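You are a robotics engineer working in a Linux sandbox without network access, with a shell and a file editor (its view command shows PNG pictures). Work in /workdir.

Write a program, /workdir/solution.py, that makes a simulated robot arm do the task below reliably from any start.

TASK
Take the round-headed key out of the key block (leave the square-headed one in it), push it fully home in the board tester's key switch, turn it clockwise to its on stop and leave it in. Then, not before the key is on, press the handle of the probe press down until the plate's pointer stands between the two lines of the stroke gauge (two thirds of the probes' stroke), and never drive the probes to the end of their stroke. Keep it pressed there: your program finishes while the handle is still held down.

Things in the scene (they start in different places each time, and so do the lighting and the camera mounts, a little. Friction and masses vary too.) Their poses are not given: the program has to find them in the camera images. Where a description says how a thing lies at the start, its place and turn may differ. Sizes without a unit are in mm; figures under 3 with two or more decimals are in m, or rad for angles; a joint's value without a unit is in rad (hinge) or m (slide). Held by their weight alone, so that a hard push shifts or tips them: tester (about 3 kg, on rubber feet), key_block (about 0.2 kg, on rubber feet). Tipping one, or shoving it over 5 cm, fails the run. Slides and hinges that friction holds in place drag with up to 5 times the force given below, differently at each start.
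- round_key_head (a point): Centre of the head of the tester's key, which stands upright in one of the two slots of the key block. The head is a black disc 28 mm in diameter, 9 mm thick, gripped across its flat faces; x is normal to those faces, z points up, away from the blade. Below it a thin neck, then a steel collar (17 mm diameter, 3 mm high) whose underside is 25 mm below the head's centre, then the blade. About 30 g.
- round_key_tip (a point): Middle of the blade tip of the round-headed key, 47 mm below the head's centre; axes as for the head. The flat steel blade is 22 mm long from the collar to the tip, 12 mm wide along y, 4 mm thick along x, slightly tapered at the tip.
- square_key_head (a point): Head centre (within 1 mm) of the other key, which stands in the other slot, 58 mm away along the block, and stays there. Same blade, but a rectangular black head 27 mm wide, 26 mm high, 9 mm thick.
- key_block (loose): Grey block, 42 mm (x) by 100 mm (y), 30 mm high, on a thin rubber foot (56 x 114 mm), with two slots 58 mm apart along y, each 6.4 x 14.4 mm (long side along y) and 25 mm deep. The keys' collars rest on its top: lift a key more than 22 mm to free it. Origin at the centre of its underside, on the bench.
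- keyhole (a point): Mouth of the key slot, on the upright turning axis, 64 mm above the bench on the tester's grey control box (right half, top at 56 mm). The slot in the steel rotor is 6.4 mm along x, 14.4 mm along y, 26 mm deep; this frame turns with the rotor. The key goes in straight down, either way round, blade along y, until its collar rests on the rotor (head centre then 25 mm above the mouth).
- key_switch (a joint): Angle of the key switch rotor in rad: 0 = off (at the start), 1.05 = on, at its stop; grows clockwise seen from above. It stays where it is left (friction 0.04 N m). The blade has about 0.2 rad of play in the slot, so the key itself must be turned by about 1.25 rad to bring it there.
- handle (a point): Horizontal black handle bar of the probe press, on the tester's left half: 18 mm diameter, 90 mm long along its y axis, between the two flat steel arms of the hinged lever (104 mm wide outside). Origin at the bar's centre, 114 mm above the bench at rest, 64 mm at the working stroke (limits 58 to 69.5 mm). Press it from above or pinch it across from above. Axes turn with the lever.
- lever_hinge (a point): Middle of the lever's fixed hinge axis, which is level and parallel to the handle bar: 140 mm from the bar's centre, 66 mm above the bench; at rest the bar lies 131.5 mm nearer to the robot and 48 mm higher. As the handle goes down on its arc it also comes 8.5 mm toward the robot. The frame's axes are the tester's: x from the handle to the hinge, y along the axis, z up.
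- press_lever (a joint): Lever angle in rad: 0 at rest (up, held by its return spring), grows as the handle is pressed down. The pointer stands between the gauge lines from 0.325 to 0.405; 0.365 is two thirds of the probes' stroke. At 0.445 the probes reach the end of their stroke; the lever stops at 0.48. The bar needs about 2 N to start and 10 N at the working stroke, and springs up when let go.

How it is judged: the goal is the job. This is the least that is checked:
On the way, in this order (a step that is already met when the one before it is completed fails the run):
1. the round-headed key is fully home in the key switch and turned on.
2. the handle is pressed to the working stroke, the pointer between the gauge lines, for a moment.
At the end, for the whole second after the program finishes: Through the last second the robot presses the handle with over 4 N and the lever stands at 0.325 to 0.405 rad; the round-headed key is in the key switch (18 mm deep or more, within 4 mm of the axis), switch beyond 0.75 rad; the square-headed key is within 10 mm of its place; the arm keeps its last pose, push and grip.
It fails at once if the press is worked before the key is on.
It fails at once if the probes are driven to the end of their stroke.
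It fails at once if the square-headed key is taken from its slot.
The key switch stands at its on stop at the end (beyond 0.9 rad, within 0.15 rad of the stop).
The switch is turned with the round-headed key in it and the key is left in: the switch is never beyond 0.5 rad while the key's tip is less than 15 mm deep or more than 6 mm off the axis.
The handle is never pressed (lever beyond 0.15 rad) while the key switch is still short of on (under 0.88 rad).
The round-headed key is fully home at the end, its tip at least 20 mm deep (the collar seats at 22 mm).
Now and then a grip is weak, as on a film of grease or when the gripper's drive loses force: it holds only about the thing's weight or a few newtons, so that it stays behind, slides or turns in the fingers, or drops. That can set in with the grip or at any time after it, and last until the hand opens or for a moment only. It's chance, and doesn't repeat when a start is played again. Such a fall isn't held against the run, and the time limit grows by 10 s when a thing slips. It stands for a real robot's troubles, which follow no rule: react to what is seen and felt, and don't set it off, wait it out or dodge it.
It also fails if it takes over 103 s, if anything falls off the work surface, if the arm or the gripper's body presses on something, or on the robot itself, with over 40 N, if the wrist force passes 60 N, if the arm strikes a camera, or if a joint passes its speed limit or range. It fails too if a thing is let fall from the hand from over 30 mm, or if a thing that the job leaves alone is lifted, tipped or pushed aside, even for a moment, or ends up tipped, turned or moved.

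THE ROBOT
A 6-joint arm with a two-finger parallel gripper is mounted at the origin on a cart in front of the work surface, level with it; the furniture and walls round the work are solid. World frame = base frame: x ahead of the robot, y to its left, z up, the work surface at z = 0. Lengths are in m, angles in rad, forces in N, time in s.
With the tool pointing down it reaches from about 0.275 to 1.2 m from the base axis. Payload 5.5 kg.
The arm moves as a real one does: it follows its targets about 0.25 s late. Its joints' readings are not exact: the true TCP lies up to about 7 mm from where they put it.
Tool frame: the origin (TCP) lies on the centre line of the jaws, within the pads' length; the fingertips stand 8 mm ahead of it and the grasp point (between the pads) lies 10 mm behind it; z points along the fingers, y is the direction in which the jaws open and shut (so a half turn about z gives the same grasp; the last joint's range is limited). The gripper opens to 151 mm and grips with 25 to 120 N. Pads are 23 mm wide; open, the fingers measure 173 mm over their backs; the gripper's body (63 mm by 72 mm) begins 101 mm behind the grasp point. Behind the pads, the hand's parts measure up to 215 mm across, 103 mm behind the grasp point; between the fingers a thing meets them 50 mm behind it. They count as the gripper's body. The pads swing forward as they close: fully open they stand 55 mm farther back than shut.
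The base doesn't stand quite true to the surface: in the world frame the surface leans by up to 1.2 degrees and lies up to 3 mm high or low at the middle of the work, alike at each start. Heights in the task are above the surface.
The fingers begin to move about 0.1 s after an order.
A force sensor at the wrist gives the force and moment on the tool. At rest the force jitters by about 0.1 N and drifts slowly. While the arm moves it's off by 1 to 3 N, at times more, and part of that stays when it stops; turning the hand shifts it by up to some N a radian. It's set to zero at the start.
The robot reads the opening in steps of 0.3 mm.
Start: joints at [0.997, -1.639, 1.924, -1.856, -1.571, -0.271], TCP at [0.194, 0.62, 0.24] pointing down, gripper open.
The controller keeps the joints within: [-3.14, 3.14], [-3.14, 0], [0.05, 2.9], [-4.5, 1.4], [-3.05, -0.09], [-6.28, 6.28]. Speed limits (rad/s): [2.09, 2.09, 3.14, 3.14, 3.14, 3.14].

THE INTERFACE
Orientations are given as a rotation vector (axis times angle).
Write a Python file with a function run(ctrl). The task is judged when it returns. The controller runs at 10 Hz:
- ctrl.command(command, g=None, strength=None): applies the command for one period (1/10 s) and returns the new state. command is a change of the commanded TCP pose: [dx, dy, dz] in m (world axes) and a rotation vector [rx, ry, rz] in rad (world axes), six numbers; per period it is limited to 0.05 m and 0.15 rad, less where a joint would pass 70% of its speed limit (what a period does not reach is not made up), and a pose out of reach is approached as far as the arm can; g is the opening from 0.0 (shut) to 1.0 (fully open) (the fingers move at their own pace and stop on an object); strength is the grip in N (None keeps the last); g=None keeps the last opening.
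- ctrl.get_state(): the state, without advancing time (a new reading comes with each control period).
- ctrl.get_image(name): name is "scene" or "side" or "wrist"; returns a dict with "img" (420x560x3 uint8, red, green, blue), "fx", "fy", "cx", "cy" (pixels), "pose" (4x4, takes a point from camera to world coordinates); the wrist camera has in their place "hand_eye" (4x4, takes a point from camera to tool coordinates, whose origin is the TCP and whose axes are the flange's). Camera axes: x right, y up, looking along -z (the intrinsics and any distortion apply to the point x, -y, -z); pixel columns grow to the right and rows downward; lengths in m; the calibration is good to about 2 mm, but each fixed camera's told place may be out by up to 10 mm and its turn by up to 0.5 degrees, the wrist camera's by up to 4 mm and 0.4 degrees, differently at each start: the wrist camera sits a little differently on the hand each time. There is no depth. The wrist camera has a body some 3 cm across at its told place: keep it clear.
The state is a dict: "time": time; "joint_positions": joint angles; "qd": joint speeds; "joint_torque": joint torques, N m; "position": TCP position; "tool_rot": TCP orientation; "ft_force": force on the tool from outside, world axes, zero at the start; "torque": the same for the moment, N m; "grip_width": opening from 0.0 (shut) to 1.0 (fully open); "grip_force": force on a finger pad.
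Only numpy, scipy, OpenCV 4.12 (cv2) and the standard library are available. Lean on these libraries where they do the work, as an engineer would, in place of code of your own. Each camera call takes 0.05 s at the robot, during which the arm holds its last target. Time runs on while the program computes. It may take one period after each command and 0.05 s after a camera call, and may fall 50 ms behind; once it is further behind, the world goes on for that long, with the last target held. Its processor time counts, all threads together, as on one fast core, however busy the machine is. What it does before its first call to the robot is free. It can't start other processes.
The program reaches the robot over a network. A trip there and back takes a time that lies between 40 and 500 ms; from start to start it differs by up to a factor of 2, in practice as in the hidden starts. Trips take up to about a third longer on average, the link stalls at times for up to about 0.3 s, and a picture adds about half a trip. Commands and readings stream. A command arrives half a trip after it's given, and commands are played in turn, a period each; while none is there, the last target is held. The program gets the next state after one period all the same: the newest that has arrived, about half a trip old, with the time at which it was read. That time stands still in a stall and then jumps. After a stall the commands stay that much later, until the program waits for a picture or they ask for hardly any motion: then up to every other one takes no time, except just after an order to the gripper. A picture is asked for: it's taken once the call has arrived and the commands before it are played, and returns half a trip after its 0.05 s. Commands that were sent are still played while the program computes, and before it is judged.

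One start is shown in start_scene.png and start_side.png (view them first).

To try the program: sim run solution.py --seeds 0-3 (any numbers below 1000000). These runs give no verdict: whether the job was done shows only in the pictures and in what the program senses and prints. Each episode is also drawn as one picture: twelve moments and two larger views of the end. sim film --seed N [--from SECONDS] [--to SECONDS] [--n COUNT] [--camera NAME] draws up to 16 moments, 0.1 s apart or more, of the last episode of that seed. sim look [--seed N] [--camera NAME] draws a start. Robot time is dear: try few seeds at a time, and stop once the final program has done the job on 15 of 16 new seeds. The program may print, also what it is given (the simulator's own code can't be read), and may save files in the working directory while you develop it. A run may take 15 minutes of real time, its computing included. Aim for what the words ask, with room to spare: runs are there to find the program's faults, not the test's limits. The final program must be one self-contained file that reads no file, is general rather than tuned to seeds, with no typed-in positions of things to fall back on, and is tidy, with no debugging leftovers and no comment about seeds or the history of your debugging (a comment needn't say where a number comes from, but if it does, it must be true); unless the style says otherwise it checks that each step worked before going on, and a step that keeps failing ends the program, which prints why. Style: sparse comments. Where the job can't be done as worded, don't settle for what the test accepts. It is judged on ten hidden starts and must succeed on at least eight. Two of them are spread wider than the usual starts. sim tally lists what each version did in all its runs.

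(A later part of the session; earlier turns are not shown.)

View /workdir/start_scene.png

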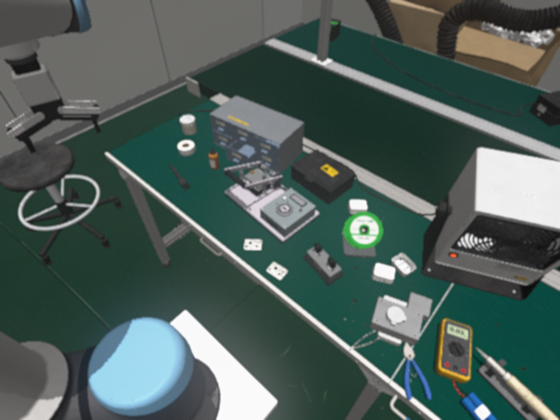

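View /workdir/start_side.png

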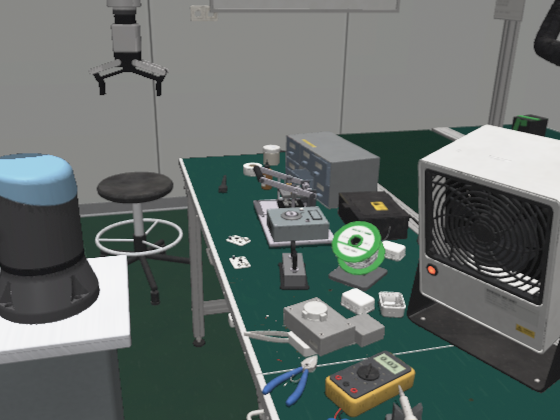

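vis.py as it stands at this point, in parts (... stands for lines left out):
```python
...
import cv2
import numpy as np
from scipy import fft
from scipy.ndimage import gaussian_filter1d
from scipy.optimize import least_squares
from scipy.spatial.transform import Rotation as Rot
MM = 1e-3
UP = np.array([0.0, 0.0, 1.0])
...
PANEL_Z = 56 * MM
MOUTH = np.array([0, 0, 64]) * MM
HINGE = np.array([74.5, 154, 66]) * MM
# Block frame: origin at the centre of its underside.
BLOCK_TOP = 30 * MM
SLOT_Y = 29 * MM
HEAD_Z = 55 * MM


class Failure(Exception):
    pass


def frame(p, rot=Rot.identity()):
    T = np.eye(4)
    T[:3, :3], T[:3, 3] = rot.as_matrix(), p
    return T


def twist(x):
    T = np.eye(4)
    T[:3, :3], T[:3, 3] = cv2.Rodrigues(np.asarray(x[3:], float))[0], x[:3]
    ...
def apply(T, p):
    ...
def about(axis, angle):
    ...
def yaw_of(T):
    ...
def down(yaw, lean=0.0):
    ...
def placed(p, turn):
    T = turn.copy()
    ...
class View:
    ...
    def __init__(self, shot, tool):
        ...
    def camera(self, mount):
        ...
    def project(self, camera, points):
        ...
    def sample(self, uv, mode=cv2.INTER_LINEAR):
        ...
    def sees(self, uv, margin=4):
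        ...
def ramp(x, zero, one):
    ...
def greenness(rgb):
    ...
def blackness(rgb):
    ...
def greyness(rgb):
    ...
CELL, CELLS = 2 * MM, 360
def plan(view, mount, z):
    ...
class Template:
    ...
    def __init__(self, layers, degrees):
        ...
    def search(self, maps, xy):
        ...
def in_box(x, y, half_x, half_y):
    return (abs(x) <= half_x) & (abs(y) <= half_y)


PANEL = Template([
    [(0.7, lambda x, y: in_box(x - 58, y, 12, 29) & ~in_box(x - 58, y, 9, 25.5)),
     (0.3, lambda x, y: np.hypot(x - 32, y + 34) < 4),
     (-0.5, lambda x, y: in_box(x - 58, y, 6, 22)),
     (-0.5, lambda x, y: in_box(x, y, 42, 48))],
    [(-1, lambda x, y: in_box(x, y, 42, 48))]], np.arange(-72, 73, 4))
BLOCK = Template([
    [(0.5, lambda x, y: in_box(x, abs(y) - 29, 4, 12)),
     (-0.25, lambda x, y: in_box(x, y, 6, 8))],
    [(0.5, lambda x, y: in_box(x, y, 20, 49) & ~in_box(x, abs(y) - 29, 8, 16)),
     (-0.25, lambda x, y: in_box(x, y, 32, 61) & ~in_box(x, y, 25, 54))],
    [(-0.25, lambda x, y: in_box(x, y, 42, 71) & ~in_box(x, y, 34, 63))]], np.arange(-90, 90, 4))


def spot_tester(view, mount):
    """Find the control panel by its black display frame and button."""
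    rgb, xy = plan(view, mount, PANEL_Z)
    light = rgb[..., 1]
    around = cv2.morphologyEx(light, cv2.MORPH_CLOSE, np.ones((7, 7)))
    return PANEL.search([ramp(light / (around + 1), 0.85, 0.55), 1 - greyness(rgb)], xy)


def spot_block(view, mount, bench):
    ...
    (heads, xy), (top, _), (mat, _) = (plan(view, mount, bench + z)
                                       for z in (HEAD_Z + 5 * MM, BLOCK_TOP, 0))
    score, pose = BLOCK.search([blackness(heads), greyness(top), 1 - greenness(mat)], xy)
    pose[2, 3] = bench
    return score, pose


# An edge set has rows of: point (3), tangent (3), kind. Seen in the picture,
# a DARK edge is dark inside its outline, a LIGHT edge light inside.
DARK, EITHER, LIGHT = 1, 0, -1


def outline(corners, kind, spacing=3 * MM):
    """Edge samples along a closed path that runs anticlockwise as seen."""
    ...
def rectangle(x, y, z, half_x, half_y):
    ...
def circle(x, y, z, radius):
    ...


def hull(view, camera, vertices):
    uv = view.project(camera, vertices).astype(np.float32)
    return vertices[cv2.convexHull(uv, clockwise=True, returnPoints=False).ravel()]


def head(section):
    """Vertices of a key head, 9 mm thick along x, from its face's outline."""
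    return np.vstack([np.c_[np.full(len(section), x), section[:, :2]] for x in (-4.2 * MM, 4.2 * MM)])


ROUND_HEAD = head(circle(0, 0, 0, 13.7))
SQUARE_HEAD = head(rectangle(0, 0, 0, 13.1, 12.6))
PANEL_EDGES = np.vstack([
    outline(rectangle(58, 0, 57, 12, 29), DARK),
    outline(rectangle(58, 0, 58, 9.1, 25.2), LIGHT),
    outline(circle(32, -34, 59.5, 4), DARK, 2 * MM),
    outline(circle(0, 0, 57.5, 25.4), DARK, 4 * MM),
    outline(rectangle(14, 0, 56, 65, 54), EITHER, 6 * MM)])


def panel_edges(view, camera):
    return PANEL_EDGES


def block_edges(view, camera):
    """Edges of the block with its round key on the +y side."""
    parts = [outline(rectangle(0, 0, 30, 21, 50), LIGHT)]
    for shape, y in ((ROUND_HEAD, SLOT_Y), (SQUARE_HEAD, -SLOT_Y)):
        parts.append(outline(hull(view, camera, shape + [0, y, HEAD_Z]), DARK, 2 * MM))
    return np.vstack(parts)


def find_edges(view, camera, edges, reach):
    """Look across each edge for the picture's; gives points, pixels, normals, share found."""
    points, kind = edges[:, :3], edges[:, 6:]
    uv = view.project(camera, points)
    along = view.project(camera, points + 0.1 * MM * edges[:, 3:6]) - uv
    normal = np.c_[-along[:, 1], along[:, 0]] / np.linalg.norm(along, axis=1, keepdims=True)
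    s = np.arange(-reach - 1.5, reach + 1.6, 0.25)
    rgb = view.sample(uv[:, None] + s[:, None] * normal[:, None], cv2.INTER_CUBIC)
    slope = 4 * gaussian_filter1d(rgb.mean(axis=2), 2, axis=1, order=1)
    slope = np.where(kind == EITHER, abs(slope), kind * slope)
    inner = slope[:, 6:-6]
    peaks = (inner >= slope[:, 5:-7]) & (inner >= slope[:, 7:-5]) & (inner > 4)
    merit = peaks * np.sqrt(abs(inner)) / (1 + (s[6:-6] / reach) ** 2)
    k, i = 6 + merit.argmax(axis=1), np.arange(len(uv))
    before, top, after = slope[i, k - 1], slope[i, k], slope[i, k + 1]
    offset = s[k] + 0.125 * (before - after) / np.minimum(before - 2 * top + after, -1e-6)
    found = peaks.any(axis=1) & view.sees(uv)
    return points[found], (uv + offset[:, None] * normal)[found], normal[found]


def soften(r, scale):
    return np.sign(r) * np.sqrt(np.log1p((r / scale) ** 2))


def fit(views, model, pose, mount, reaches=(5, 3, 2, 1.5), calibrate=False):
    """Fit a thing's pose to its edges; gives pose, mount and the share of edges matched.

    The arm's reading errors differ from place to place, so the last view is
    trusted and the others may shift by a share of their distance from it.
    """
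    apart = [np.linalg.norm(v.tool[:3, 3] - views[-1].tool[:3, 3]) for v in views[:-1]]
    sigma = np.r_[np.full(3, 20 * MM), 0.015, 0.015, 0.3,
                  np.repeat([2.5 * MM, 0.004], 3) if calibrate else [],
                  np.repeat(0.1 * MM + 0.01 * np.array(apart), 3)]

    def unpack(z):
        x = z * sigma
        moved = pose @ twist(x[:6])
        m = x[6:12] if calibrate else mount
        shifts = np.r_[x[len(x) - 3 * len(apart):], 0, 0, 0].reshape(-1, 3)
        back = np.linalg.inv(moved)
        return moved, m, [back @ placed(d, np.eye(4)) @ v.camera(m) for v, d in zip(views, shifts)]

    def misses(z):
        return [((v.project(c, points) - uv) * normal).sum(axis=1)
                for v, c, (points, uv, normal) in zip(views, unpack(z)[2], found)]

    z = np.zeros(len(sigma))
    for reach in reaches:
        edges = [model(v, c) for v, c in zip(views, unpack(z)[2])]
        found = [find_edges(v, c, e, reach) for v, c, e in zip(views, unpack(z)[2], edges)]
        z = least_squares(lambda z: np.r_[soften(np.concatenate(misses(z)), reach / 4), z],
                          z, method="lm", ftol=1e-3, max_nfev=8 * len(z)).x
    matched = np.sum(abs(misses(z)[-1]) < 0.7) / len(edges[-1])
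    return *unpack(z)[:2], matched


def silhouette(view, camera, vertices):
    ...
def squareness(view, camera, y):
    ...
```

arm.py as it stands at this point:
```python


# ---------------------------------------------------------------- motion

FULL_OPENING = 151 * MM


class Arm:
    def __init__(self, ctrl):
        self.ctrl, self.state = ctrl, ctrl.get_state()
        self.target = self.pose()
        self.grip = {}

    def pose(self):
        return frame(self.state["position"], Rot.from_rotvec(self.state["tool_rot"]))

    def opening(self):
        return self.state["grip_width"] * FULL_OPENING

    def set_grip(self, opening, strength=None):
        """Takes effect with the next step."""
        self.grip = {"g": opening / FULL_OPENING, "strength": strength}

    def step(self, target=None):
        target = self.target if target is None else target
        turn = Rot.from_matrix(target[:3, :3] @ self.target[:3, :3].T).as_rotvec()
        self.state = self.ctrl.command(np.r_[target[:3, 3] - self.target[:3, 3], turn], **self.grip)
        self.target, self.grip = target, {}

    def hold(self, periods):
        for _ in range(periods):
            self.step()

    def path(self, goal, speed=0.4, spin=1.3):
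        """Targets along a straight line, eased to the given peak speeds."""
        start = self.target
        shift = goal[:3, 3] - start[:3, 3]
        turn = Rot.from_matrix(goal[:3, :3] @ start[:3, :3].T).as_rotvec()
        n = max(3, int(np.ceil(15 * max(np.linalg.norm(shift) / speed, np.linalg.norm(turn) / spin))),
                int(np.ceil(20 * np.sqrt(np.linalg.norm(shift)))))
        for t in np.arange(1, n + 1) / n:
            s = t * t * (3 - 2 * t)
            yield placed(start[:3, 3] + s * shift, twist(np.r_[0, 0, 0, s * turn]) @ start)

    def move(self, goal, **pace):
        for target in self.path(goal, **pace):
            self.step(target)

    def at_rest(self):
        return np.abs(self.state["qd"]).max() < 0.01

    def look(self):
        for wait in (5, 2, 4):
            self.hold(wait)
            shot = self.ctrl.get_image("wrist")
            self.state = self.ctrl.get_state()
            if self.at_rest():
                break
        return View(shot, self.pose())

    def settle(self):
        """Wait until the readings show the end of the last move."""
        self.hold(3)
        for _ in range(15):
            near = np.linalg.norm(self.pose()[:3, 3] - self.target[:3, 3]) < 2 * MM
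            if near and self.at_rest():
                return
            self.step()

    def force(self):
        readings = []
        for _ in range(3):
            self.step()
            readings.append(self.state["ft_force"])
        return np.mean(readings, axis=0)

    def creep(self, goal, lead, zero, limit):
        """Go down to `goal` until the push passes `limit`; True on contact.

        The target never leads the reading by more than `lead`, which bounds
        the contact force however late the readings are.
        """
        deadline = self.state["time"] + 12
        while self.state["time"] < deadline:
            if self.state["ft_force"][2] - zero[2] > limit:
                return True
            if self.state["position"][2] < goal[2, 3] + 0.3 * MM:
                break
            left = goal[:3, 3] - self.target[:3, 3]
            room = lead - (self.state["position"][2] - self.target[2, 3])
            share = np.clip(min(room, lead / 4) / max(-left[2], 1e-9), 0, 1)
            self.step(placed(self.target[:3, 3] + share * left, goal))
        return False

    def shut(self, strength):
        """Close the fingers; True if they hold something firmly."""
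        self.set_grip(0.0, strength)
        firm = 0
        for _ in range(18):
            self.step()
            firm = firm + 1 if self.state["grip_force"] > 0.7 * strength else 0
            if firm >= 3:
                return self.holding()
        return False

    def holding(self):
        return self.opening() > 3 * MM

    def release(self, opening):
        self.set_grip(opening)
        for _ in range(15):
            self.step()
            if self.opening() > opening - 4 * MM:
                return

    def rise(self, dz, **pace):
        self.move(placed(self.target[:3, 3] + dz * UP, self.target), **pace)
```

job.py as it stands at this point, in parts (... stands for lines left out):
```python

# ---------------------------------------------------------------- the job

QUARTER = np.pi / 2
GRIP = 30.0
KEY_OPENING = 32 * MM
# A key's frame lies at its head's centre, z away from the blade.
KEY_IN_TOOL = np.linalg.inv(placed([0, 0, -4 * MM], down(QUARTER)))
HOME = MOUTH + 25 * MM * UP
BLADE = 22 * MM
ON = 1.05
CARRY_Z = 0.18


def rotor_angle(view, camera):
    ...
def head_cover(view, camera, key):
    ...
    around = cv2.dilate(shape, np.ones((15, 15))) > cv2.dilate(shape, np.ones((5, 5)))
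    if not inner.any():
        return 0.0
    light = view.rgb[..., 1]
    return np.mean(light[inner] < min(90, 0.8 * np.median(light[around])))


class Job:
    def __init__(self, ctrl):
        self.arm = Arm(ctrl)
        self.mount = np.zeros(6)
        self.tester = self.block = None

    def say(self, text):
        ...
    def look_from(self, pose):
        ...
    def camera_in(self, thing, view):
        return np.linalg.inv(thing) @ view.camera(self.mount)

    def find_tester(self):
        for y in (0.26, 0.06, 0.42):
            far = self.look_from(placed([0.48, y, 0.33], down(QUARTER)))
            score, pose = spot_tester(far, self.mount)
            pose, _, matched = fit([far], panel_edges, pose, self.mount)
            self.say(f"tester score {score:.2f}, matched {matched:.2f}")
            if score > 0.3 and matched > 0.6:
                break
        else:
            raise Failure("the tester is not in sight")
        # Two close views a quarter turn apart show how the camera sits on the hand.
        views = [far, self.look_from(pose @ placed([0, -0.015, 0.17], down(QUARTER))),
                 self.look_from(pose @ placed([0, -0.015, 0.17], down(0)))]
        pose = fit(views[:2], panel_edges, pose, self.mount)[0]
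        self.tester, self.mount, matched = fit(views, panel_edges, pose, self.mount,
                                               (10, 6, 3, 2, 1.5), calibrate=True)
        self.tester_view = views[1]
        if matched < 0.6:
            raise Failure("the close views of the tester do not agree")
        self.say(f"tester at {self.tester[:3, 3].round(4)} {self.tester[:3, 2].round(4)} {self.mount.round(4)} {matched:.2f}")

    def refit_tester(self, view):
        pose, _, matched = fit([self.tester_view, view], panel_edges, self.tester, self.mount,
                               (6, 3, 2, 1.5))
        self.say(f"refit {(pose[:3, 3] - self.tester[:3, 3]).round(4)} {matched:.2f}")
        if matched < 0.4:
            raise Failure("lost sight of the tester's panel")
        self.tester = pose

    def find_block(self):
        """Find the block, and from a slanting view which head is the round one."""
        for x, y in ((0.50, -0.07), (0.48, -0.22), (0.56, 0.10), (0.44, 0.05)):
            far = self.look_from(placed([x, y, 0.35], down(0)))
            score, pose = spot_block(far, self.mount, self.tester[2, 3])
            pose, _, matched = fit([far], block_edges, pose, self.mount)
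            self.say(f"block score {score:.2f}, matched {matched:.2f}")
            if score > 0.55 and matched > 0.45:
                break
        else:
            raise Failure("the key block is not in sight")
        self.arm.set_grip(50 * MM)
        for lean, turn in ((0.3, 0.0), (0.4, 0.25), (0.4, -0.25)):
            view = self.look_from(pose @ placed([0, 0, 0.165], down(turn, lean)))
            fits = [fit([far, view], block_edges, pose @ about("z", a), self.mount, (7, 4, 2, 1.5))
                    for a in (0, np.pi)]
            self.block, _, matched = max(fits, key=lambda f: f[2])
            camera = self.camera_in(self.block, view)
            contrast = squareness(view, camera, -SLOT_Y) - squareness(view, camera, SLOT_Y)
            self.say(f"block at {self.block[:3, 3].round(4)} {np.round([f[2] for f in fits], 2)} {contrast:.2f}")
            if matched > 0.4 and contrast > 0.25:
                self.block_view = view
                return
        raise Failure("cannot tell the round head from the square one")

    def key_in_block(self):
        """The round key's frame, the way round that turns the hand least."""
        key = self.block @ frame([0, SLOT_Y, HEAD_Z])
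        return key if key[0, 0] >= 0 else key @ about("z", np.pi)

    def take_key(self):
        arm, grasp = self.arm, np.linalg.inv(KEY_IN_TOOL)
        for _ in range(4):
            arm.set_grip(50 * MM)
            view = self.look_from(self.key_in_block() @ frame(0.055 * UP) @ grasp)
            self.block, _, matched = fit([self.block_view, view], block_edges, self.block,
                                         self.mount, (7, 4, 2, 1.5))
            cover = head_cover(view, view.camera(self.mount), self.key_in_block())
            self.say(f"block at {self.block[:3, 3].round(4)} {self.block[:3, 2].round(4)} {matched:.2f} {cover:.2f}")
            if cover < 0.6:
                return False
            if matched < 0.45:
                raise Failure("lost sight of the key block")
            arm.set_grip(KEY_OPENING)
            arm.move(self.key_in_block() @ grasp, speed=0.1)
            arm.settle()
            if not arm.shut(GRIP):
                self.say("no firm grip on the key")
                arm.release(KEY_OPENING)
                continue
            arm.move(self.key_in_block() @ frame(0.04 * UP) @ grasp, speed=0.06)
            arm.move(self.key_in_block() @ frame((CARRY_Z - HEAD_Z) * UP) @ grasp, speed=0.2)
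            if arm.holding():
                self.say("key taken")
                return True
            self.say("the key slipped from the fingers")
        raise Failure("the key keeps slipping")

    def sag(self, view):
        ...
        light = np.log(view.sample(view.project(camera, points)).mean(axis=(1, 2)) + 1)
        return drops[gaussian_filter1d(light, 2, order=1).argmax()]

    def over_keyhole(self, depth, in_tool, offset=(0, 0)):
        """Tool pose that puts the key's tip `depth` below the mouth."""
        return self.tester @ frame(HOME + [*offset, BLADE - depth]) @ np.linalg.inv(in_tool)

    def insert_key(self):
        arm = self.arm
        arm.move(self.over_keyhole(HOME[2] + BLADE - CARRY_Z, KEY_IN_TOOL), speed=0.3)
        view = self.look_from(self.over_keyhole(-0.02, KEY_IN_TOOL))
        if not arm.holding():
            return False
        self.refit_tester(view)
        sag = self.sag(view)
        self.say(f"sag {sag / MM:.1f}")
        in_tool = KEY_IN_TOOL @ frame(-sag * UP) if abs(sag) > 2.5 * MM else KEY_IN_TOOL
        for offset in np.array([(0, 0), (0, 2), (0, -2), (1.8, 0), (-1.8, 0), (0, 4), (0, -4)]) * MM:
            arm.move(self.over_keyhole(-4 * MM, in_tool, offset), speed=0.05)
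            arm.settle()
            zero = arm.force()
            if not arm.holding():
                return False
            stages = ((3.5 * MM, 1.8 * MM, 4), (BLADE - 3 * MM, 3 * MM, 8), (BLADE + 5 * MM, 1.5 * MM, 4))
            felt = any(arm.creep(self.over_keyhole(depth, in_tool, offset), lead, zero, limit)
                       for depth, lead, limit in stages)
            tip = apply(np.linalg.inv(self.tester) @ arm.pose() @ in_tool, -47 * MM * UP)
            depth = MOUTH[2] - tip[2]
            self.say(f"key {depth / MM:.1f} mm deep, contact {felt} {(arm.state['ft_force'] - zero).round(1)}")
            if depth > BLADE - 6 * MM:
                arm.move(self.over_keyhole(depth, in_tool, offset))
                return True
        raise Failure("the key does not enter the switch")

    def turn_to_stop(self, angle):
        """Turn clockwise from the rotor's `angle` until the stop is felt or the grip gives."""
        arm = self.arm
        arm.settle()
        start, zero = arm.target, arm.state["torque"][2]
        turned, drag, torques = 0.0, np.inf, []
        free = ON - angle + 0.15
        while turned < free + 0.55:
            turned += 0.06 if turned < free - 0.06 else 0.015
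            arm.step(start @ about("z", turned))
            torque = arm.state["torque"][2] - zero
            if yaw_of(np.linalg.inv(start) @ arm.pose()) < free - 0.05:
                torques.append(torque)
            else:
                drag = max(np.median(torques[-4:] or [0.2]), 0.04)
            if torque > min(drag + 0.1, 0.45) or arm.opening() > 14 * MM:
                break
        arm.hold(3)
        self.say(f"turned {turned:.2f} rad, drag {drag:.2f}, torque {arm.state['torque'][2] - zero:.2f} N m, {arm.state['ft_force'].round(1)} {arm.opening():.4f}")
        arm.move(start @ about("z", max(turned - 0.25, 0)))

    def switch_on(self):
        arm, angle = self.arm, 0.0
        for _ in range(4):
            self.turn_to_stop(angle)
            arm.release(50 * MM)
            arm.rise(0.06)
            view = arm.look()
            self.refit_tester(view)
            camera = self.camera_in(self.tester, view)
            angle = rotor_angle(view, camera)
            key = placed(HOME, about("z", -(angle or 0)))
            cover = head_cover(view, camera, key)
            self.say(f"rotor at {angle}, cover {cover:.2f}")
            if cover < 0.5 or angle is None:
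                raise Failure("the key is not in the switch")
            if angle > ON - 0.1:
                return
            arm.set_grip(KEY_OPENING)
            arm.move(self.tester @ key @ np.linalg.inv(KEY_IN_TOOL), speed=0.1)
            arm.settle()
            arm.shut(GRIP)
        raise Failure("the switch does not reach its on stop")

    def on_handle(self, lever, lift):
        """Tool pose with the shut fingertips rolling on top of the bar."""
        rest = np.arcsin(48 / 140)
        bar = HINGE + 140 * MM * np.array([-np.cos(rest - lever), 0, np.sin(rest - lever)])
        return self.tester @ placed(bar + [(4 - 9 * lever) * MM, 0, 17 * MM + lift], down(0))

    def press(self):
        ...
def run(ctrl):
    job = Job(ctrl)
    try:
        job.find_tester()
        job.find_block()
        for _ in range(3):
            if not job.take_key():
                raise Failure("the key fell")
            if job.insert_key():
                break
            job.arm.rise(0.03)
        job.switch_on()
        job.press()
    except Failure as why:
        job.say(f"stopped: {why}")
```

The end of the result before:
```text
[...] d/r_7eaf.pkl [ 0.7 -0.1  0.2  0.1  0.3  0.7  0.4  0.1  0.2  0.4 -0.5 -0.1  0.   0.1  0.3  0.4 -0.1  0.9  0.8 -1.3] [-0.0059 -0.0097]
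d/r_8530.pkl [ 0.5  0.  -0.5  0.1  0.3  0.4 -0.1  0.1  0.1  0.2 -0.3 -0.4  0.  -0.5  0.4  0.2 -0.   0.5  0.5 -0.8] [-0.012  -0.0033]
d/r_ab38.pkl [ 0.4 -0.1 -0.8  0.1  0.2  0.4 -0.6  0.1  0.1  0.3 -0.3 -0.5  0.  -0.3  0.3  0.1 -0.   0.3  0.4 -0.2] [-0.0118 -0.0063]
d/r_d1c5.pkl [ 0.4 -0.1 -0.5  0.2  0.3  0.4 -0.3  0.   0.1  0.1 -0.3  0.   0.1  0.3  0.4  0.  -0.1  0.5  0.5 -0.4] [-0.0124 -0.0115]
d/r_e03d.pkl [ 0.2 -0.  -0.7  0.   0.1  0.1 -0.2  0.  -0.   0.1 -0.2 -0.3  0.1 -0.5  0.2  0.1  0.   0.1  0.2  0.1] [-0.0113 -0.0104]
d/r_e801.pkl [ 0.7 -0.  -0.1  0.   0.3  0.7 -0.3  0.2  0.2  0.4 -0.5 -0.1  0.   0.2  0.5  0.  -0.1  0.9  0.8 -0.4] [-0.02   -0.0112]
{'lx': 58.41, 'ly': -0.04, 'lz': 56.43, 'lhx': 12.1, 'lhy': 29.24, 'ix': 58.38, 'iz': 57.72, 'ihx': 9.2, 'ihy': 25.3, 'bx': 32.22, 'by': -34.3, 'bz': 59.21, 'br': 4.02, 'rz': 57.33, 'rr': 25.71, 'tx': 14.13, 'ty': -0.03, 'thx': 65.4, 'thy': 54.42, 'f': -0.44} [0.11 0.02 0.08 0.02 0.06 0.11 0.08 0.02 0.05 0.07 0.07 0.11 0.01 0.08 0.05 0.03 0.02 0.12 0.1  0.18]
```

```bash
cd /workdir; python3 - <<'E'
s=open('vis.py').read()
s=s.replace('''def spot_tester''','''LYING_KEY = Template([
    [(0.6, lambda x, y: abs(np.hypot(x, y) - 8.5) < 4),
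     (0.1, lambda x, y: in_box(x - 17, y, 4, 3)),
     (-0.6, lambda x, y: (abs(np.hypot(x, y) - 19.5) < 2.5) & ~in_box(x - 20, y, 10, 8))],
    [(0.3, lambda x, y: in_box(x - 34, y, 11, 5)),
     (-0.1, lambda x, y: in_box(x - 38, abs(y) - 11, 10, 2))]], np.arange(0, 360, 10))


def spot_tester''',1).replace("np.arange(-90, 90, 4))\n\n\nLYING","np.arange(-90, 90, 4))\nLYING")
s=s.replace('''# An edge set''','''def spot_lying_key(view, mount, level):
    """Find a black disc with a neck and a steel blade on a surface at `level`."""
    rgb, xy = plan(view, mount, level + 8 * MM)
    dark = ramp(rgb[..., 1], 80, 60) * (1 - greenness(rgb))
    score, pose = LYING_KEY.search([dark, greyness(rgb)], xy)
    return score, pose @ placed((level + 5.5 * MM) * UP, about("y", -np.pi / 2 - 0.08))


# An edge set''',1)
a=s.index('def head(section)'); b=s.index('def panel_edges')
s=s[:a]+'''def head(section):
    """Vertices of a key head from the outline of its face."""
    return np.vstack([np.c_[np.full(len(section), x), section[:, :2]] for x in (-4.2 * MM, 4.2 * MM)])


ROUND_HEAD = head(circle(0, 0, 0, 13.7))
SQUARE_HEAD = head(rectangle(0, 0, 0, 13.1, 12.6))
KEY_PARTS = [(ROUND_HEAD, DARK),
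             (np.vstack([circle(0, 0, -12, 4.5), circle(0, 0, -22, 4.5)]), DARK),
             (np.vstack([circle(0, 0, -22, 8.5), circle(0, 0, -25, 8.5)]), EITHER),
             (np.vstack([rectangle(0, 0, -25, 2, 6), rectangle(0, 0, -44, 2, 6),
                         rectangle(0, 0, -47, 1.3, 5)]), EITHER)]
PANEL_EDGES = np.vstack([
    outline(rectangle(58.2, 0, 56.5, 12.05, 29.15), DARK),
    outline(rectangle(58.2, 0, 57.7, 9.2, 25.2), LIGHT),
    outline(circle(32.1, -34.2, 59.2, 4), DARK, 2 * MM),
    outline(circle(0, 0, 57.3, 25.6), DARK, 4 * MM),
    outline(rectangle(14.1, 0, 56, 65.2, 54.25), EITHER, 6 * MM)])


'''+s[b:]
s=s.replace('''def find_edges''','''def key_edges(view, camera):
    """Outline of the whole round key."""
    hulls = [hull(view, camera, shape) for shape, _ in KEY_PARTS]
    shapes = [view.project(camera, h).astype(np.float32) for h in hulls]
    edges = np.vstack([outline(h, kind, 1.5 * MM) for h, (_, kind) in zip(hulls, KEY_PARTS)])
    return edges[[all(cv2.pointPolygonTest(shape, tuple(uv), True) < 0.3 for shape in shapes)
                  for uv in view.project(camera, edges[:, :3])]]


def find_edges''',1).replace("; gives points, pixels, normals, share found.","; gives points, pixels and normals.")
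s=s.replace("reaches=(5, 3, 2, 1.5), calibrate=False):","reaches=(7, 4, 2, 1.5), spread=UPRIGHT, calibrate=False):")
s=s.replace("np.r_[np.full(3, 20 * MM), 0.015, 0.015, 0.3,\n                  np.repeat","np.r_[spread, np.repeat")
s=s.replace('''def fit(views''','''# How far a fit may be expected to shift and turn a thing, along its own axes.
UPRIGHT = (0.02, 0.02, 0.02, 0.015, 0.015, 0.3)
LYING = (0.01, 0.01, 0.01, 0.3, 0.08, 0.05)
PINCHED = (0.0015, 0.001, 0.002, 0.08, 0.08, 0.03)


def fit(views''',1)
open('vis.py','w').write(s)
E
cat > arm.py <<'E'


# ---------------------------------------------------------------- motion

FULL_OPENING = 151 * MM


def heading(T):
    """The tool's yaw on a scale that keeps the last joint well inside its range."""
    return (yaw_of(T) + 0.75 * np.pi) % (2 * np.pi) - 0.75 * np.pi


class Arm:
    def __init__(self, ctrl):
        self.ctrl, self.state = ctrl, ctrl.get_state()
        self.target = self.pose()
        self.grip = {}
        self.carrying = False

    def pose(self):
        return frame(self.state["position"], Rot.from_rotvec(self.state["tool_rot"]))

    def opening(self):
        return self.state["grip_width"] * FULL_OPENING

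    def at_rest(self):
        return np.abs(self.state["qd"]).max() < 0.01

    def set_grip(self, opening, strength=None):
        """Takes effect with the next step."""
        self.grip = {"g": opening / FULL_OPENING, "strength": strength}
        self.carrying = False

    def step(self, target=None):
        target = self.target if target is None else target
        turn = Rot.from_matrix(target[:3, :3] @ self.target[:3, :3].T).as_rotvec()
        self.state = self.ctrl.command(np.r_[target[:3, 3] - self.target[:3, 3], turn], **self.grip)
        self.target, self.grip = target, {}
        if self.carrying and self.opening() < 3 * MM:
            raise Slipped("the fingers are empty")

    def hold(self, periods):
        for _ in range(periods):
            self.step()

    def move(self, goal, speed=0.4, spin=1.3):
        """Go in a straight line, eased to the given peak speeds."""
        start = self.target
        shift = goal[:3, 3] - start[:3, 3]
        swing = heading(goal) - heading(start)
        if abs(swing) > 2 * np.pi - 0.5:
            swing -= np.copysign(2 * np.pi, swing)
        tilt = Rot.from_matrix((start.T @ about("z", -swing) @ goal)[:3, :3] * 0 + start[:3, :3].T @ about("z", -swing)[:3, :3] @ goal[:3, :3]).as_rotvec()
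        length, angle = np.linalg.norm(shift), np.hypot(swing, 1.5 * np.linalg.norm(tilt))
        n = int(np.ceil(max(3, 15 * length / speed, 15 * angle / spin, 20 * np.sqrt(length))))
        for t in np.arange(1, n + 1) / n:
            s = t * t * (3 - 2 * t)
            turn = about("z", s * swing) @ start @ twist(np.r_[0, 0, 0, s * tilt])
            self.step(placed(start[:3, 3] + s * shift, turn))

    def rise(self, dz, **pace):
        self.move(placed(self.target[:3, 3] + dz * UP, self.target), **pace)

    def settle(self):
        """Wait until the readings show the end of the last move."""
        self.hold(3)
        for _ in range(15):
            near = np.linalg.norm(self.pose()[:3, 3] - self.target[:3, 3]) < 2 * MM
            if near and self.at_rest():
                return
            self.step()

    def look(self):
        """Take a wrist picture at rest, clear of any contact."""
        for wait in (5, 2, 4):
            self.hold(wait)
            shot = self.ctrl.get_image("wrist")
            self.state = self.ctrl.get_state()
            if self.at_rest():
                break
        # The controller does not make up motion that it had to cut short.
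        if self.at_rest() and np.abs(self.pose() - self.target).max() > 0.002:
            self.target = self.pose()
        return View(shot, self.pose())

    def force(self):
        readings = []
        for _ in range(3):
            self.step()
            readings.append(self.state["ft_force"])
        return np.mean(readings, axis=0)

    def creep(self, goal, lead, zero, limit):
        """Go down to `goal` until the push passes `limit`; True on contact.

        The target never leads the reading by more than `lead`, which bounds
        the contact force however late the readings are.
        """
        for _ in range(120):
            if self.state["ft_force"][2] - zero[2] > limit:
                return True
            if self.state["position"][2] < goal[2, 3] + 0.6 * lead:
                break
            left = goal[:3, 3] - self.target[:3, 3]
            room = lead - (self.state["position"][2] - self.target[2, 3])
            share = np.clip(min(room, lead / 4) / max(-left[2], 1e-9), 0, 1)
            self.step(placed(self.target[:3, 3] + share * left, goal))
        return False

    def grasp(self, strength, width):
        """Close the fingers; True if they hold something of that width firmly."""
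        start, readings = self.opening(), {}
        self.set_grip(0.0, strength)
        for _ in range(20):
            self.step()
            readings[self.state["time"]] = self.opening()
            last = list(readings.values())[-3:]
            if len(last) == 3 and np.ptp(last) < 1 * MM and last[-1] < start - 2 * MM:
                break
        self.carrying = abs(self.opening() - width) < 5 * MM and self.state["grip_force"] > 0.7 * strength
        return self.carrying

    def release(self, opening):
        self.set_grip(opening)
        for _ in range(15):
            self.step()
            if self.opening() > opening - 4 * MM:
                return
E
python3 - <<'E'
s=open('/workdir/arm.py').read()
s=s.replace('''Rot.from_matrix((start.T @ about("z", -swing) @ goal)[:3, :3] * 0 + start[:3, :3].T @ about("z", -swing)[:3, :3] @ goal[:3, :3]).as_rotvec()''','''Rot.from_matrix(start[:3, :3].T @ (about("z", -swing) @ goal)[:3, :3]).as_rotvec()''')
s=s.replace('''        if abs(swing) > 2 * np.pi - 0.5:
            swing -= np.copysign(2 * np.pi, swing)
''','''        if abs(swing) > 2 * np.pi - 0.3:
            swing -= np.copysign(2 * np.pi, swing)
''')
open('/workdir/arm.py','w').write(s)
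s=open('/workdir/vis.py').read()
s=s.replace('''class Failure(Exception):
    pass
''','''class Failure(Exception):
    """A step keeps failing: the program ends."""


class Slipped(Exception):
    """The key is not where it should be: it has to be looked for."""
''')
open('/workdir/vis.py','w').write(s)

s=open('/workdir/job.py').read()
s=s.replace('''HOME = MOUTH''','''# A fallen key is pinched across its rim by a corner of the pads, the hand leaning.
RIM_LEAN = np.radians(32)
RIM_OPENING = 40 * MM
RIM_GRASP = placed([3 * MM, 0, 0], np.eye(4))
HOME = MOUTH''').replace("RIM_GRASP = placed([3 * MM, 0, 0], np.eye(4))\n","")
a=s.index('    def take_key'); b=s.index('    def sag')
s=s[:a]+'''    def key_in_switch(self, angle):
        return self.tester @ placed(HOME, about("z", -angle))

    def from_block(self):
        """Take the key from the block and stand it in the switch."""
        arm = self.arm
        for _ in range(3):
            arm.set_grip(50 * MM)
            view = self.look_from(self.key_in_block() @ frame(0.055 * UP) @ GRASP)
            pose, _, matched = fit([self.block_view, view], block_edges, self.block, self.mount)
            if matched < 0.45:
                raise Slipped("the block does not look as it did")
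            self.block = pose
            cover = head_cover(view, view.camera(self.mount), self.key_in_block())
            self.say(f"block at {self.block[:3, 3].round(4)} {self.block[:3, 2].round(4)} {matched:.2f} {cover:.2f}")
            if cover < 0.6:
                raise Slipped("the key is not in its slot")
            arm.set_grip(KEY_OPENING)
            arm.move(self.key_in_block() @ GRASP, speed=0.1)
            arm.settle()
            if arm.grasp(GRIP, 8 * MM):
                break
            self.say("no firm grip on the key")
            arm.release(KEY_OPENING)
        else:
            raise Failure("cannot grip the key")
        arm.move(self.key_in_block() @ frame(0.04 * UP) @ GRASP, speed=0.06)
        arm.move(self.key_in_block() @ frame((CARRY_Z - HEAD_Z) * UP) @ GRASP, speed=0.2)
        arm.move(self.over_keyhole(HOME[2] + BLADE - CARRY_Z, KEY_IN_TOOL), speed=0.3)
        for offset in np.array([(0, 0), (0, 2), (0, -2), (1.8, 0), (-1.8, 0), (0, 4), (0, -4)]) * MM:
            view = self.look_from(self.over_keyhole(-0.02, KEY_IN_TOOL))
            self.refit_tester(view)
            sag = self.sag(view)
            self.say(f"sag {sag / MM:.1f}")
            slid = abs(sag) > 3 * MM
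            if self.insert(KEY_IN_TOOL @ frame(-sag * UP * slid), offset):
                if slid:
                    self.let_go()
                return
        raise Failure("the key does not enter the switch")

    def locate_key(self):
        """Look for a lost key; gives the way to bring it to the switch."""
        arm = self.arm
        x, y = arm.state["position"][:2]
        arm.set_grip(50 * MM)
        arm.rise(max(0.2 - arm.target[2, 3], 0))
        arm.set_grip(FULL_OPENING)
        for dy, z in ((0.0, 0.25), (0.1, 0.3), (-0.1, 0.3)):
            view = self.look_from(placed([x, y + dy, z], down(QUARTER)))
            camera = view.camera(self.mount)
            c = head_cover(view, camera, self.key_in_block()), max(head_cover(view, camera, self.key_in_switch(a)) for a in np.arange(-0.2, 1.4, 0.1))
            self.say(f"covers {c}")
            if c[0] > 0.85:
                return self.from_block
            if c[1] > 0.85:
                return self.let_go
            found = []
            for level in self.tester[2, 3] + np.array([0, BLOCK_TOP, PANEL_Z]):
                score, pose = spot_lying_key(view, self.mount, level)
                pose, _, matched = fit([view], key_edges, pose, self.mount, (4, 2, 1.5), LYING)
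                self.say(f"lying {score:.2f} {matched:.2f} {pose[:3, 3].round(4)}")
                if score > 0.4 and matched > 0.5:
                    found.append((score + matched, pose))
            if found:
                key = max(found, key=lambda f: f[0])[1]
                return lambda: self.from_bench(key, view)
        raise Failure("the key fell and is not in sight")

    def from_bench(self, key, far):
        """Pick up a fallen key by its rim and stand it in the switch."""
        arm = self.arm
        arm.set_grip(60 * MM)
        arm.move(placed([*key[:2, 3], 0.22], down(yaw_of(rim_grasp(key)))))
        above = arm.look()
        key = fit([far, above], key_edges, key, self.mount, (10, 6, 3, 1.5), LYING)[0]
        view = self.look_from(rim_grasp(key) @ frame(-0.1 * UP))
        key, _, matched = fit([above, view], key_edges, key, self.mount, (10, 6, 3, 1.5), LYING)
        self.say(f"key lies at {key[:3, 3].round(4)} {key[:3, 0].round(2)} {key[:3, 2].round(2)} {matched:.2f}")
        if matched < 0.4:
            raise Slipped("lost sight of the fallen key")
        grasp = rim_grasp(key)
        arm.set_grip(RIM_OPENING)
        arm.move(grasp @ frame(-0.03 * UP), speed=0.1)
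        arm.move(frame(7 * MM * UP) @ grasp, speed=0.05)
        arm.settle()
        felt = arm.creep(frame(-7 * MM * UP) @ grasp, 1.8 * MM, arm.force(), 3)
        self.say(f"bench felt {felt} {(arm.pose() - grasp)[:3, 3].round(4)}")
        arm.move(placed(arm.state["position"] + 2 * MM * UP, grasp))
        arm.settle()
        in_tool = np.linalg.inv(arm.pose()) @ key
        if not arm.grasp(GRIP, 27 * MM):
            arm.release(RIM_OPENING)
            raise Slipped("no firm grip on the fallen key")
        arm.rise(0.02, speed=0.05)
        arm.move(placed([*key[:2, 3], CARRY_Z + 0.02], grasp), speed=0.25)
        view = arm.look()
        key, _, matched = fit([view], key_edges, view.tool @ in_tool, self.mount, (6, 3, 1.5), PINCHED)
        self.say(f"in hand {(np.linalg.inv(view.tool @ in_tool) @ key)[:3].round(4)} {matched:.2f}")
        in_tool = np.linalg.inv(view.tool) @ key
        # The wrist has room only beyond the tester.
        hover = self.over_keyhole(-0.085, in_tool)
        if (self.tester[:3, 0] @ hover[:3, 2]) > 0:
            in_tool = in_tool @ about("z", np.pi)
        hover = self.tester @ frame([0.09, 0, 0]) @ np.linalg.inv(self.tester) @ self.over_keyhole(-0.085, in_tool)
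        arm.move(placed(hover[:3, 3], down(yaw_of(hover))), speed=0.3)
        view = self.look_from(hover)
        self.refit_tester(view, (20, 12, 6, 3, 1.5))
        arm.move(self.over_keyhole(-0.03, in_tool), speed=0.2)
        arm.look()
        for offset in np.array([(0, 0), (1.8, 0), (-1.8, 0), (0, 2), (0, -2), (3.6, 0), (-3.6, 0)]) * MM:
            if self.insert(in_tool, offset):
                return self.let_go()
        raise Failure("the fallen key does not enter the switch")

'''+s[b:]
a=s.index('    def insert_key'); b=s.index('    def turn_to_stop')
s=s[:a]+'''    def insert(self, in_tool, offset):
        """Push the key in until its collar seats; False if the tip is stopped short."""
        arm = self.arm
        arm.move(self.over_keyhole(-4 * MM, in_tool, offset), speed=0.05)
        arm.settle()
        zero = arm.force()
        stages = ((4.5 * MM, 1.8 * MM, 4), (BLADE - 3 * MM, 3 * MM, 8), (BLADE + 6 * MM, 1.5 * MM, 4))
        felt = any(arm.creep(self.over_keyhole(depth, in_tool, offset), lead, zero, limit)
                   for depth, lead, limit in stages)
        depth = HOME[2] + BLADE - (np.linalg.inv(self.tester) @ arm.pose() @ in_tool)[2, 3]
        self.say(f"key {depth / MM:.1f} mm deep, contact {felt} {(arm.state['ft_force'] - zero).round(1)}")
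        home = depth > BLADE - 6 * MM
        arm.move(self.over_keyhole(depth if home else -4 * MM, in_tool, offset), speed=0.05)
        return home

    def let_go(self):
        """Leave the key in the switch and back off."""
        self.arm.release(50 * MM)
        self.arm.move(self.arm.target @ frame(-0.06 * UP))

'''+s[b:]
a=s.index('    def switch_on'); b=s.index('    def on_handle')
s=s[:a]+'''    def read_switch(self, guess):
        """The rotor's angle, with the key seen standing in it."""
        self.arm.set_grip(50 * MM)
        view = self.look_from(self.key_in_switch(guess) @ frame(0.06 * UP) @ GRASP)
        self.refit_tester(view, (20, 12, 6, 3, 1.5) if guess == 0 else (7, 4, 2, 1.5))
        angle = rotor_angle(view, self.camera_in(self.tester, view))
        cover = max(head_cover(view, view.camera(self.mount), self.key_in_switch((angle or 0) + play))
                    for play in (-0.2, 0, 0.2))
        self.say(f"rotor at {angle}, cover {cover:.2f}")
        if cover < 0.6 or angle is None:
            raise Slipped("the key is not seen in the switch")
        return angle

    def switch_on(self):
        arm = self.arm
        angle = 0.0 if arm.carrying else self.read_switch(0.0)
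        for _ in range(4):
            if not arm.carrying:
                arm.set_grip(KEY_OPENING)
                arm.move(self.key_in_switch(angle) @ GRASP, speed=0.1)
                arm.settle()
                if not arm.grasp(GRIP, 8 * MM):
                    arm.release(KEY_OPENING)
                    continue
            self.turn_to_stop(angle)
            self.let_go()
            angle = self.read_switch(ON)
            if angle > ON - 0.1:
                return
        raise Failure("the switch does not reach its on stop")

    def key_on(self):
        bring = self.from_block
        for _ in range(5):
            try:
                bring()
                return self.switch_on()
            except Slipped as why:
                self.say(why)
                bring = self.locate_key()
        raise Failure("the key keeps slipping")

'''+s[b:]
a=s.index('        for _ in range(3):\n            if not job.take_key'); b=s.index('        job.press()')
s=s[:a]+"        job.key_on()\n"+s[b:]
s=s.replace('''KEY_IN_TOOL = np.linalg.inv(placed([0, 0, -4 * MM], down(QUARTER)))''','''GRASP = placed([0, 0, -4 * MM], down(QUARTER))
KEY_IN_TOOL = np.linalg.inv(GRASP)''')
s=s.replace('''    def refit_tester(self, view):
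        pose, _, matched = fit([self.tester_view, view], panel_edges, self.tester, self.mount,
                               (6, 3, 2, 1.5))''','''    def refit_tester(self, view, reaches=(7, 4, 2, 1.5)):
        pose, _, matched = fit([self.tester_view, view], panel_edges, self.tester, self.mount, reaches)''')
s=s.replace('''class Job:''','''def rim_grasp(key):
    """Tool pose whose lowest pad corner meets the surface beside a lying key's head."""
    lean = down(np.arctan2(key[1, 2], key[0, 2]), RIM_LEAN)
    corner = apply(lean, np.array([11.5, 0, 3.5]) * MM)
    spot = key[:3, 3] + 3 * MM * key[:3, 2] - 5.5 * MM * UP
    return placed(spot - corner, lean)


class Job:''')
s=s.replace("self.mount, (7, 4, 2, 1.5))\n","self.mount)\n")
open('/workdir/job.py','w').write(s)
E
cat > drop.py <<'E'

_cmd=_Rec.command
def _dropping(s,c,**k):
    import zlib
    if k.get('g')==0 and not hasattr(s,'n'):
        s.n=0; s.at=DROP[zlib.crc32(s.shots[0]['hand_eye'].tobytes())%len(DROP)] if isinstance(DROP,list) else DROP.get('%04x'%(zlib.crc32(s.shots[0]['hand_eye'].tobytes())&0xffff),30)
    elif hasattr(s,'n'):
        s.n+=1
        if s.n==s.at: k=dict(g=0.08); print('forced drop',s.p)
        if s.n==s.at+3: k=dict(g=0.0)
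    return _cmd(s,c,**k)
_Rec.command=_dropping
E
(cat vis.py arm.py job.py rec.py drop.py; echo "DROP={'0faf':17,'70cc':36,'78ea':46,'ab38':52}") > x.py; time sim run x.py --seeds 2,4,5,6
```

```text
seed 2: stopped at 28.98 s: the force at the wrist passed 60 N (28.98 s, 0.89 s of it while the program computed)
  peaks (forces smoothed over 0.04 s; joint_speed as a share of its limit): {'wrist_N': 65.9, 'joint_speed': 0.41}
  printed:
      2.6 s  tester score 0.79, matched 1.00
      7.3 s  tester at [0.4807 0.1854 0.0051] [-0.0142 -0.0096  0.9999] [-0.0007  0.0013  0.0004  0.0046  0.001   0.0002] 0.98
      9.6 s  block score 0.83, matched 0.79
     11.5 s  block at [ 0.496  -0.003   0.0036] [0.55 0.75] 0.43
     14.5 s  block at [ 0.4965 -0.0026  0.005 ] [-0.0208 -0.0098  0.9997] 0.84 1.00
    forced drop [0.4799 0.0908 0.1808]
     19.9 s  the fingers are empty
     21.8 s  covers (np.float64(0.23469387755102042), np.float64(0.06048387096774194))
     21.8 s  lying 0.82 0.80 [0.5205 0.0711 0.0081]
     21.8 s  lying 0.77 0.43 [0.5194 0.0768 0.0232]
     21.8 s  lying 0.76 0.38 [0.5155 0.0879 0.0526]
     27.9 s  key lies at [0.5195 0.0726 0.0082] [-0.08 -0.17  0.98] [ 0.46 -0.88 -0.11] 0.59
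    saved 4b36
seed 4: ran (65.18 s, 2.83 s of it while the program computed)
  peaks (forces smoothed over 0.04 s; joint_speed as a share of its limit): {'wrist_N': 9.4, 'joint_speed': 0.4}
  printed:
      2.6 s  tester score 0.77, matched 0.97
      7.4 s  tester at [0.4473 0.2195 0.0021] [-0.0115 -0.0117  0.9999] [ 0.0001 -0.0013 -0.0004  0.0031 -0.0009 -0.0003] 0.96
      9.8 s  block score 0.90, matched 0.92
     11.9 s  block at [ 0.4535 -0.096  -0.0005] [0.67 0.53] 0.75
     14.8 s  block at [ 0.4551 -0.0955  0.0003] [-0.0196 -0.0072  0.9998] 0.94 1.00
    forced drop [0.4548 0.0056 0.177 ]
     20.3 s  the fingers are empty
     22.3 s  covers (np.float64(0.0880503144654088), np.float64(0.041666666666666664))
     22.3 s  lying 0.77 0.21 [ 0.6162 -0.2495  0.0105]
     22.3 s  lying 0.79 0.20 [ 0.6055 -0.2229  0.0399]
     22.3 s  lying 0.82 0.18 [ 0.596  -0.1996  0.0652]
     24.2 s  covers (np.float64(0.0), np.float64(0.09375))
     24.2 s  lying 0.79 0.37 [ 0.7919 -0.0123  0.0029]
     24.2 s  lying 0.79 0.66 [0.4828 0.1084 0.0189]
     24.2 s  lying 0.79 0.29 [0.7524 0.0198 0.0609]
     28.0 s  key lies at [0.4856 0.1109 0.0281] [-0.05 -0.11  0.99] [0.33 0.94 0.12] 0.26
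     28.0 s  lost sight of the fallen key
     30.7 s  covers (np.float64(0.0), np.float64(0.28174603174603174))
     30.7 s  lying 0.78 0.20 [ 0.6681 -0.1842  0.0102]
     30.7 s  lying 0.79 0.19 [ 0.6572 -0.1572  0.0406]
     30.7 s  lying 0.81 0.21 [ 0.6477 -0.1327  0.0686]
     32.5 s  covers (np.float64(0.034482758620689655), np.float64(0.22413793103448276))
     32.5 s  lying 0.73 0.51 [0.4838 0.1062 0.0103]
     32.5 s  lying 0.77 0.23 [ 0.6749 -0.0998  0.0422]
     32.5 s  lying 0.78 0.22 [ 0.6665 -0.0791  0.0655]
     36.6 s  key lies at [0.4852 0.1074 0.0239] [-0.01 -0.1   0.99] [0.32 0.94 0.1 ] 0.25
     36.6 s  lost sight of the fallen key
     40.0 s  covers (np.float64(0.0), np.float64(0.2543859649122807))
     40.0 s  lying 0.78 0.20 [ 0.6632 -0.1852  0.0086]
     40.0 s  lying 0.80 0.31 [0.7782 0.003  0.0421]
     40.0 s  lying 0.81 0.29 [0.7677 0.0118 0.0579]
     41.8 s  covers (np.float64(0.023255813953488372), np.float64(0.2222222222222222))
     41.8 s  lying 0.74 0.45 [0.4839 0.1072 0.0126]
     41.8 s  lying 0.78 0.70 [0.4845 0.1118 0.0232]
     41.8 s  lying 0.78 0.71 [0.485  0.1139 0.0284]
     45.8 s  key lies at [0.4853 0.1064 0.0219] [ 0.   -0.06  1.  ] [0.57 0.82 0.05] 0.28
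     45.8 s  lost sight of the fallen key
     48.6 s  covers (np.float64(0.0), np.float64(0.27450980392156865))
     48.6 s  lying 0.78 0.22 [ 0.6667 -0.1861  0.0099]
     48.6 s  lying 0.79 0.21 [ 0.6556 -0.1587  0.0407]
     48.6 s  lying 0.81 0.20 [ 0.6464 -0.1353  0.0675]
     50.4 s  covers (np.float64(0.011904761904761904), np.float64(0.22695035460992907))
     50.4 s  lying 0.74 0.50 [0.4836 0.1055 0.0082]
     50.4 s  lying 0.77 0.22 [ 0.6732 -0.1013  0.042 ]
     50.4 s  lying 0.78 0.22 [ 0.665  -0.0809  0.0654]
     54.4 s  key lies at [0.4837 0.1035 0.0081] [0.08 0.16 0.98] [ 0.32  0.93 -0.17] 0.41
     58.4 s  bench felt True [ 0.0001 -0.0002  0.0054]
     60.8 s  the fingers are empty
     63.6 s  covers (np.float64(0.07633587786259542), np.float64(0.16981132075471697))
     63.6 s  lying 0.80 0.58 [0.4861 0.1088 0.0155]
     63.6 s  lying 0.82 0.55 [0.486  0.1092 0.019 ]
     63.6 s  lying 0.81 0.45 [0.4856 0.113  0.0528]
     63.6 s  stopped: the key keeps slipping
    saved fe94
seed 5: ran (76.53 s, 1.02 s of it while the program computed)
  peaks (forces smoothed over 0.04 s; joint_speed as a share of its limit): {'wrist_N': 28.73, 'joint_speed': 0.44}
  printed:
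      2.6 s  tester score 0.81, matched 1.00
      7.2 s  tester at [0.5186 0.2064 0.0047] [-0.0136 -0.0098  0.9999] [-0.0007 -0.0029 -0.0009  0.0008  0.0011  0.0005] 0.97
      9.4 s  block score 0.77, matched 0.77
     11.3 s  block at [ 0.5184 -0.1596  0.0004] [0.51 0.63] 0.80
     14.1 s  block at [ 0.5191 -0.159   0.0022] [-0.0205 -0.0147  0.9997] 0.90 1.00
    forced drop [ 0.5133 -0.1288  0.1781]
     19.4 s  the fingers are empty
     21.4 s  covers (np.float64(0.1953125), 0.0)
     21.4 s  lying 0.88 0.64 [ 0.4259 -0.0809  0.0117]
     21.4 s  lying 0.85 0.63 [ 0.4263 -0.0803  0.0133]
     21.4 s  lying 0.81 0.59 [ 0.4269 -0.0799  0.0127]
     26.4 s  key lies at [ 0.4259 -0.0826  0.0067] [0.03 0.23 0.97] [-0.7   0.7  -0.14] 0.79
     31.3 s  bench felt True [ 0.0001 -0.0001  0.0023]
     35.5 s  in hand [[ 0.9976  0.0652  0.0221 -0.0027]
     [-0.065   0.9978 -0.0101  0.0003]
     [-0.0227  0.0087  0.9997 -0.0027]] 0.65
     40.1 s  refit [-0.0029  0.      0.0018] 0.53
     51.4 s  key 24.1 mm deep, contact True [-0.2 -0.4  4.2]
     56.7 s  refit [ 0.0029  0.0003 -0.0015] 0.85
     56.7 s  rotor at -0.019999999999999685, cover 0.85
     64.0 s  turned 1.53 rad, drag 0.18, torque 0.36 N m, [ 1.  -1.4  2.2] 0.0075
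     67.1 s  refit [ 0.0002 -0.0001  0.0001] 0.94
     67.1 s  rotor at 1.0800000000000014, cover 1.00
     71.1 s  touch 2.9
     74.2 s  handle held down with 9.3 N [ 0.9 -1.5  9.3]
    saved 9c47
seed 6: ran (91.16 s, 1.03 s of it while the program computed)
  peaks (forces smoothed over 0.04 s; joint_speed as a share of its limit): {'wrist_N': 25.11, 'joint_speed': 0.46}
  printed:
      2.7 s  tester score 0.76, matched 0.99
      7.7 s  tester at [0.5007 0.1722 0.0085] [-0.0094 -0.0102  0.9999] [-0.0006 -0.0005 -0.0002  0.0034  0.0001  0.0001] 0.99
     10.1 s  block score 0.92, matched 0.75
     12.3 s  block at [0.4254 0.0344 0.0062] [0.56 0.72] 0.83
     15.3 s  block at [0.4242 0.0339 0.0076] [-0.0164 -0.0154  0.9997] 0.90 1.00
    forced drop [0.4612 0.0741 0.1838]
     21.0 s  the fingers are empty
     23.2 s  covers (np.float64(0.0), np.float64(0.05263157894736842))
     23.2 s  lying 0.87 0.76 [0.5011 0.0592 0.0074]
     23.2 s  lying 0.81 0.36 [0.4023 0.0449 0.0288]
     23.2 s  lying 0.77 0.57 [0.5005 0.0684 0.0306]
     29.9 s  key lies at [0.5027 0.0574 0.0138] [ 0.12 -0.17  0.98] [ 0.42 -0.89 -0.2 ] 0.61
     37.0 s  bench felt True [ 0.0001  0.     -0.0021]
     41.3 s  in hand [[ 0.9946  0.0207  0.102  -0.0012]
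     [-0.0231  0.9995  0.0232  0.0008]
     [-0.1015 -0.0254  0.9945 -0.0002]] 0.43
     49.5 s  refit [ 0.0004  0.0002 -0.0011] 0.54
     54.9 s  key -0.9 mm deep, contact True [ 0.3 -0.3  4.6]
     64.5 s  key 20.8 mm deep, contact True [ 1.5 -0.1  4.5]
     69.9 s  refit [-0.0003 -0.      0.0015] 0.84
     69.9 s  rotor at -0.019999999999999685, cover 0.99
     77.3 s  turned 1.53 rad, drag 0.14, torque 0.31 N m, [ 1.1 -0.8  1.9] 0.0073
     80.3 s  refit [ 0.0001  0.     -0.0002] 0.95
     80.3 s  rotor at 1.0600000000000014, cover 1.00
     85.4 s  touch -1.7
     88.6 s  handle held down with 9.1 N [ 1.3 -1.4  9.1]
    saved 6026
seed 2 drawn, picture: /workdir/pics/film_19_2.png
seed 4 drawn, picture: /workdir/pics/film_19_4.png
seed 5 drawn, picture: /workdir/pics/film_19_5.png
seed 6 drawn, picture: /workdir/pics/film_19_6.png
4 run

real	4m1.116s
user	0m0.034s
sys	0m0.010s
```

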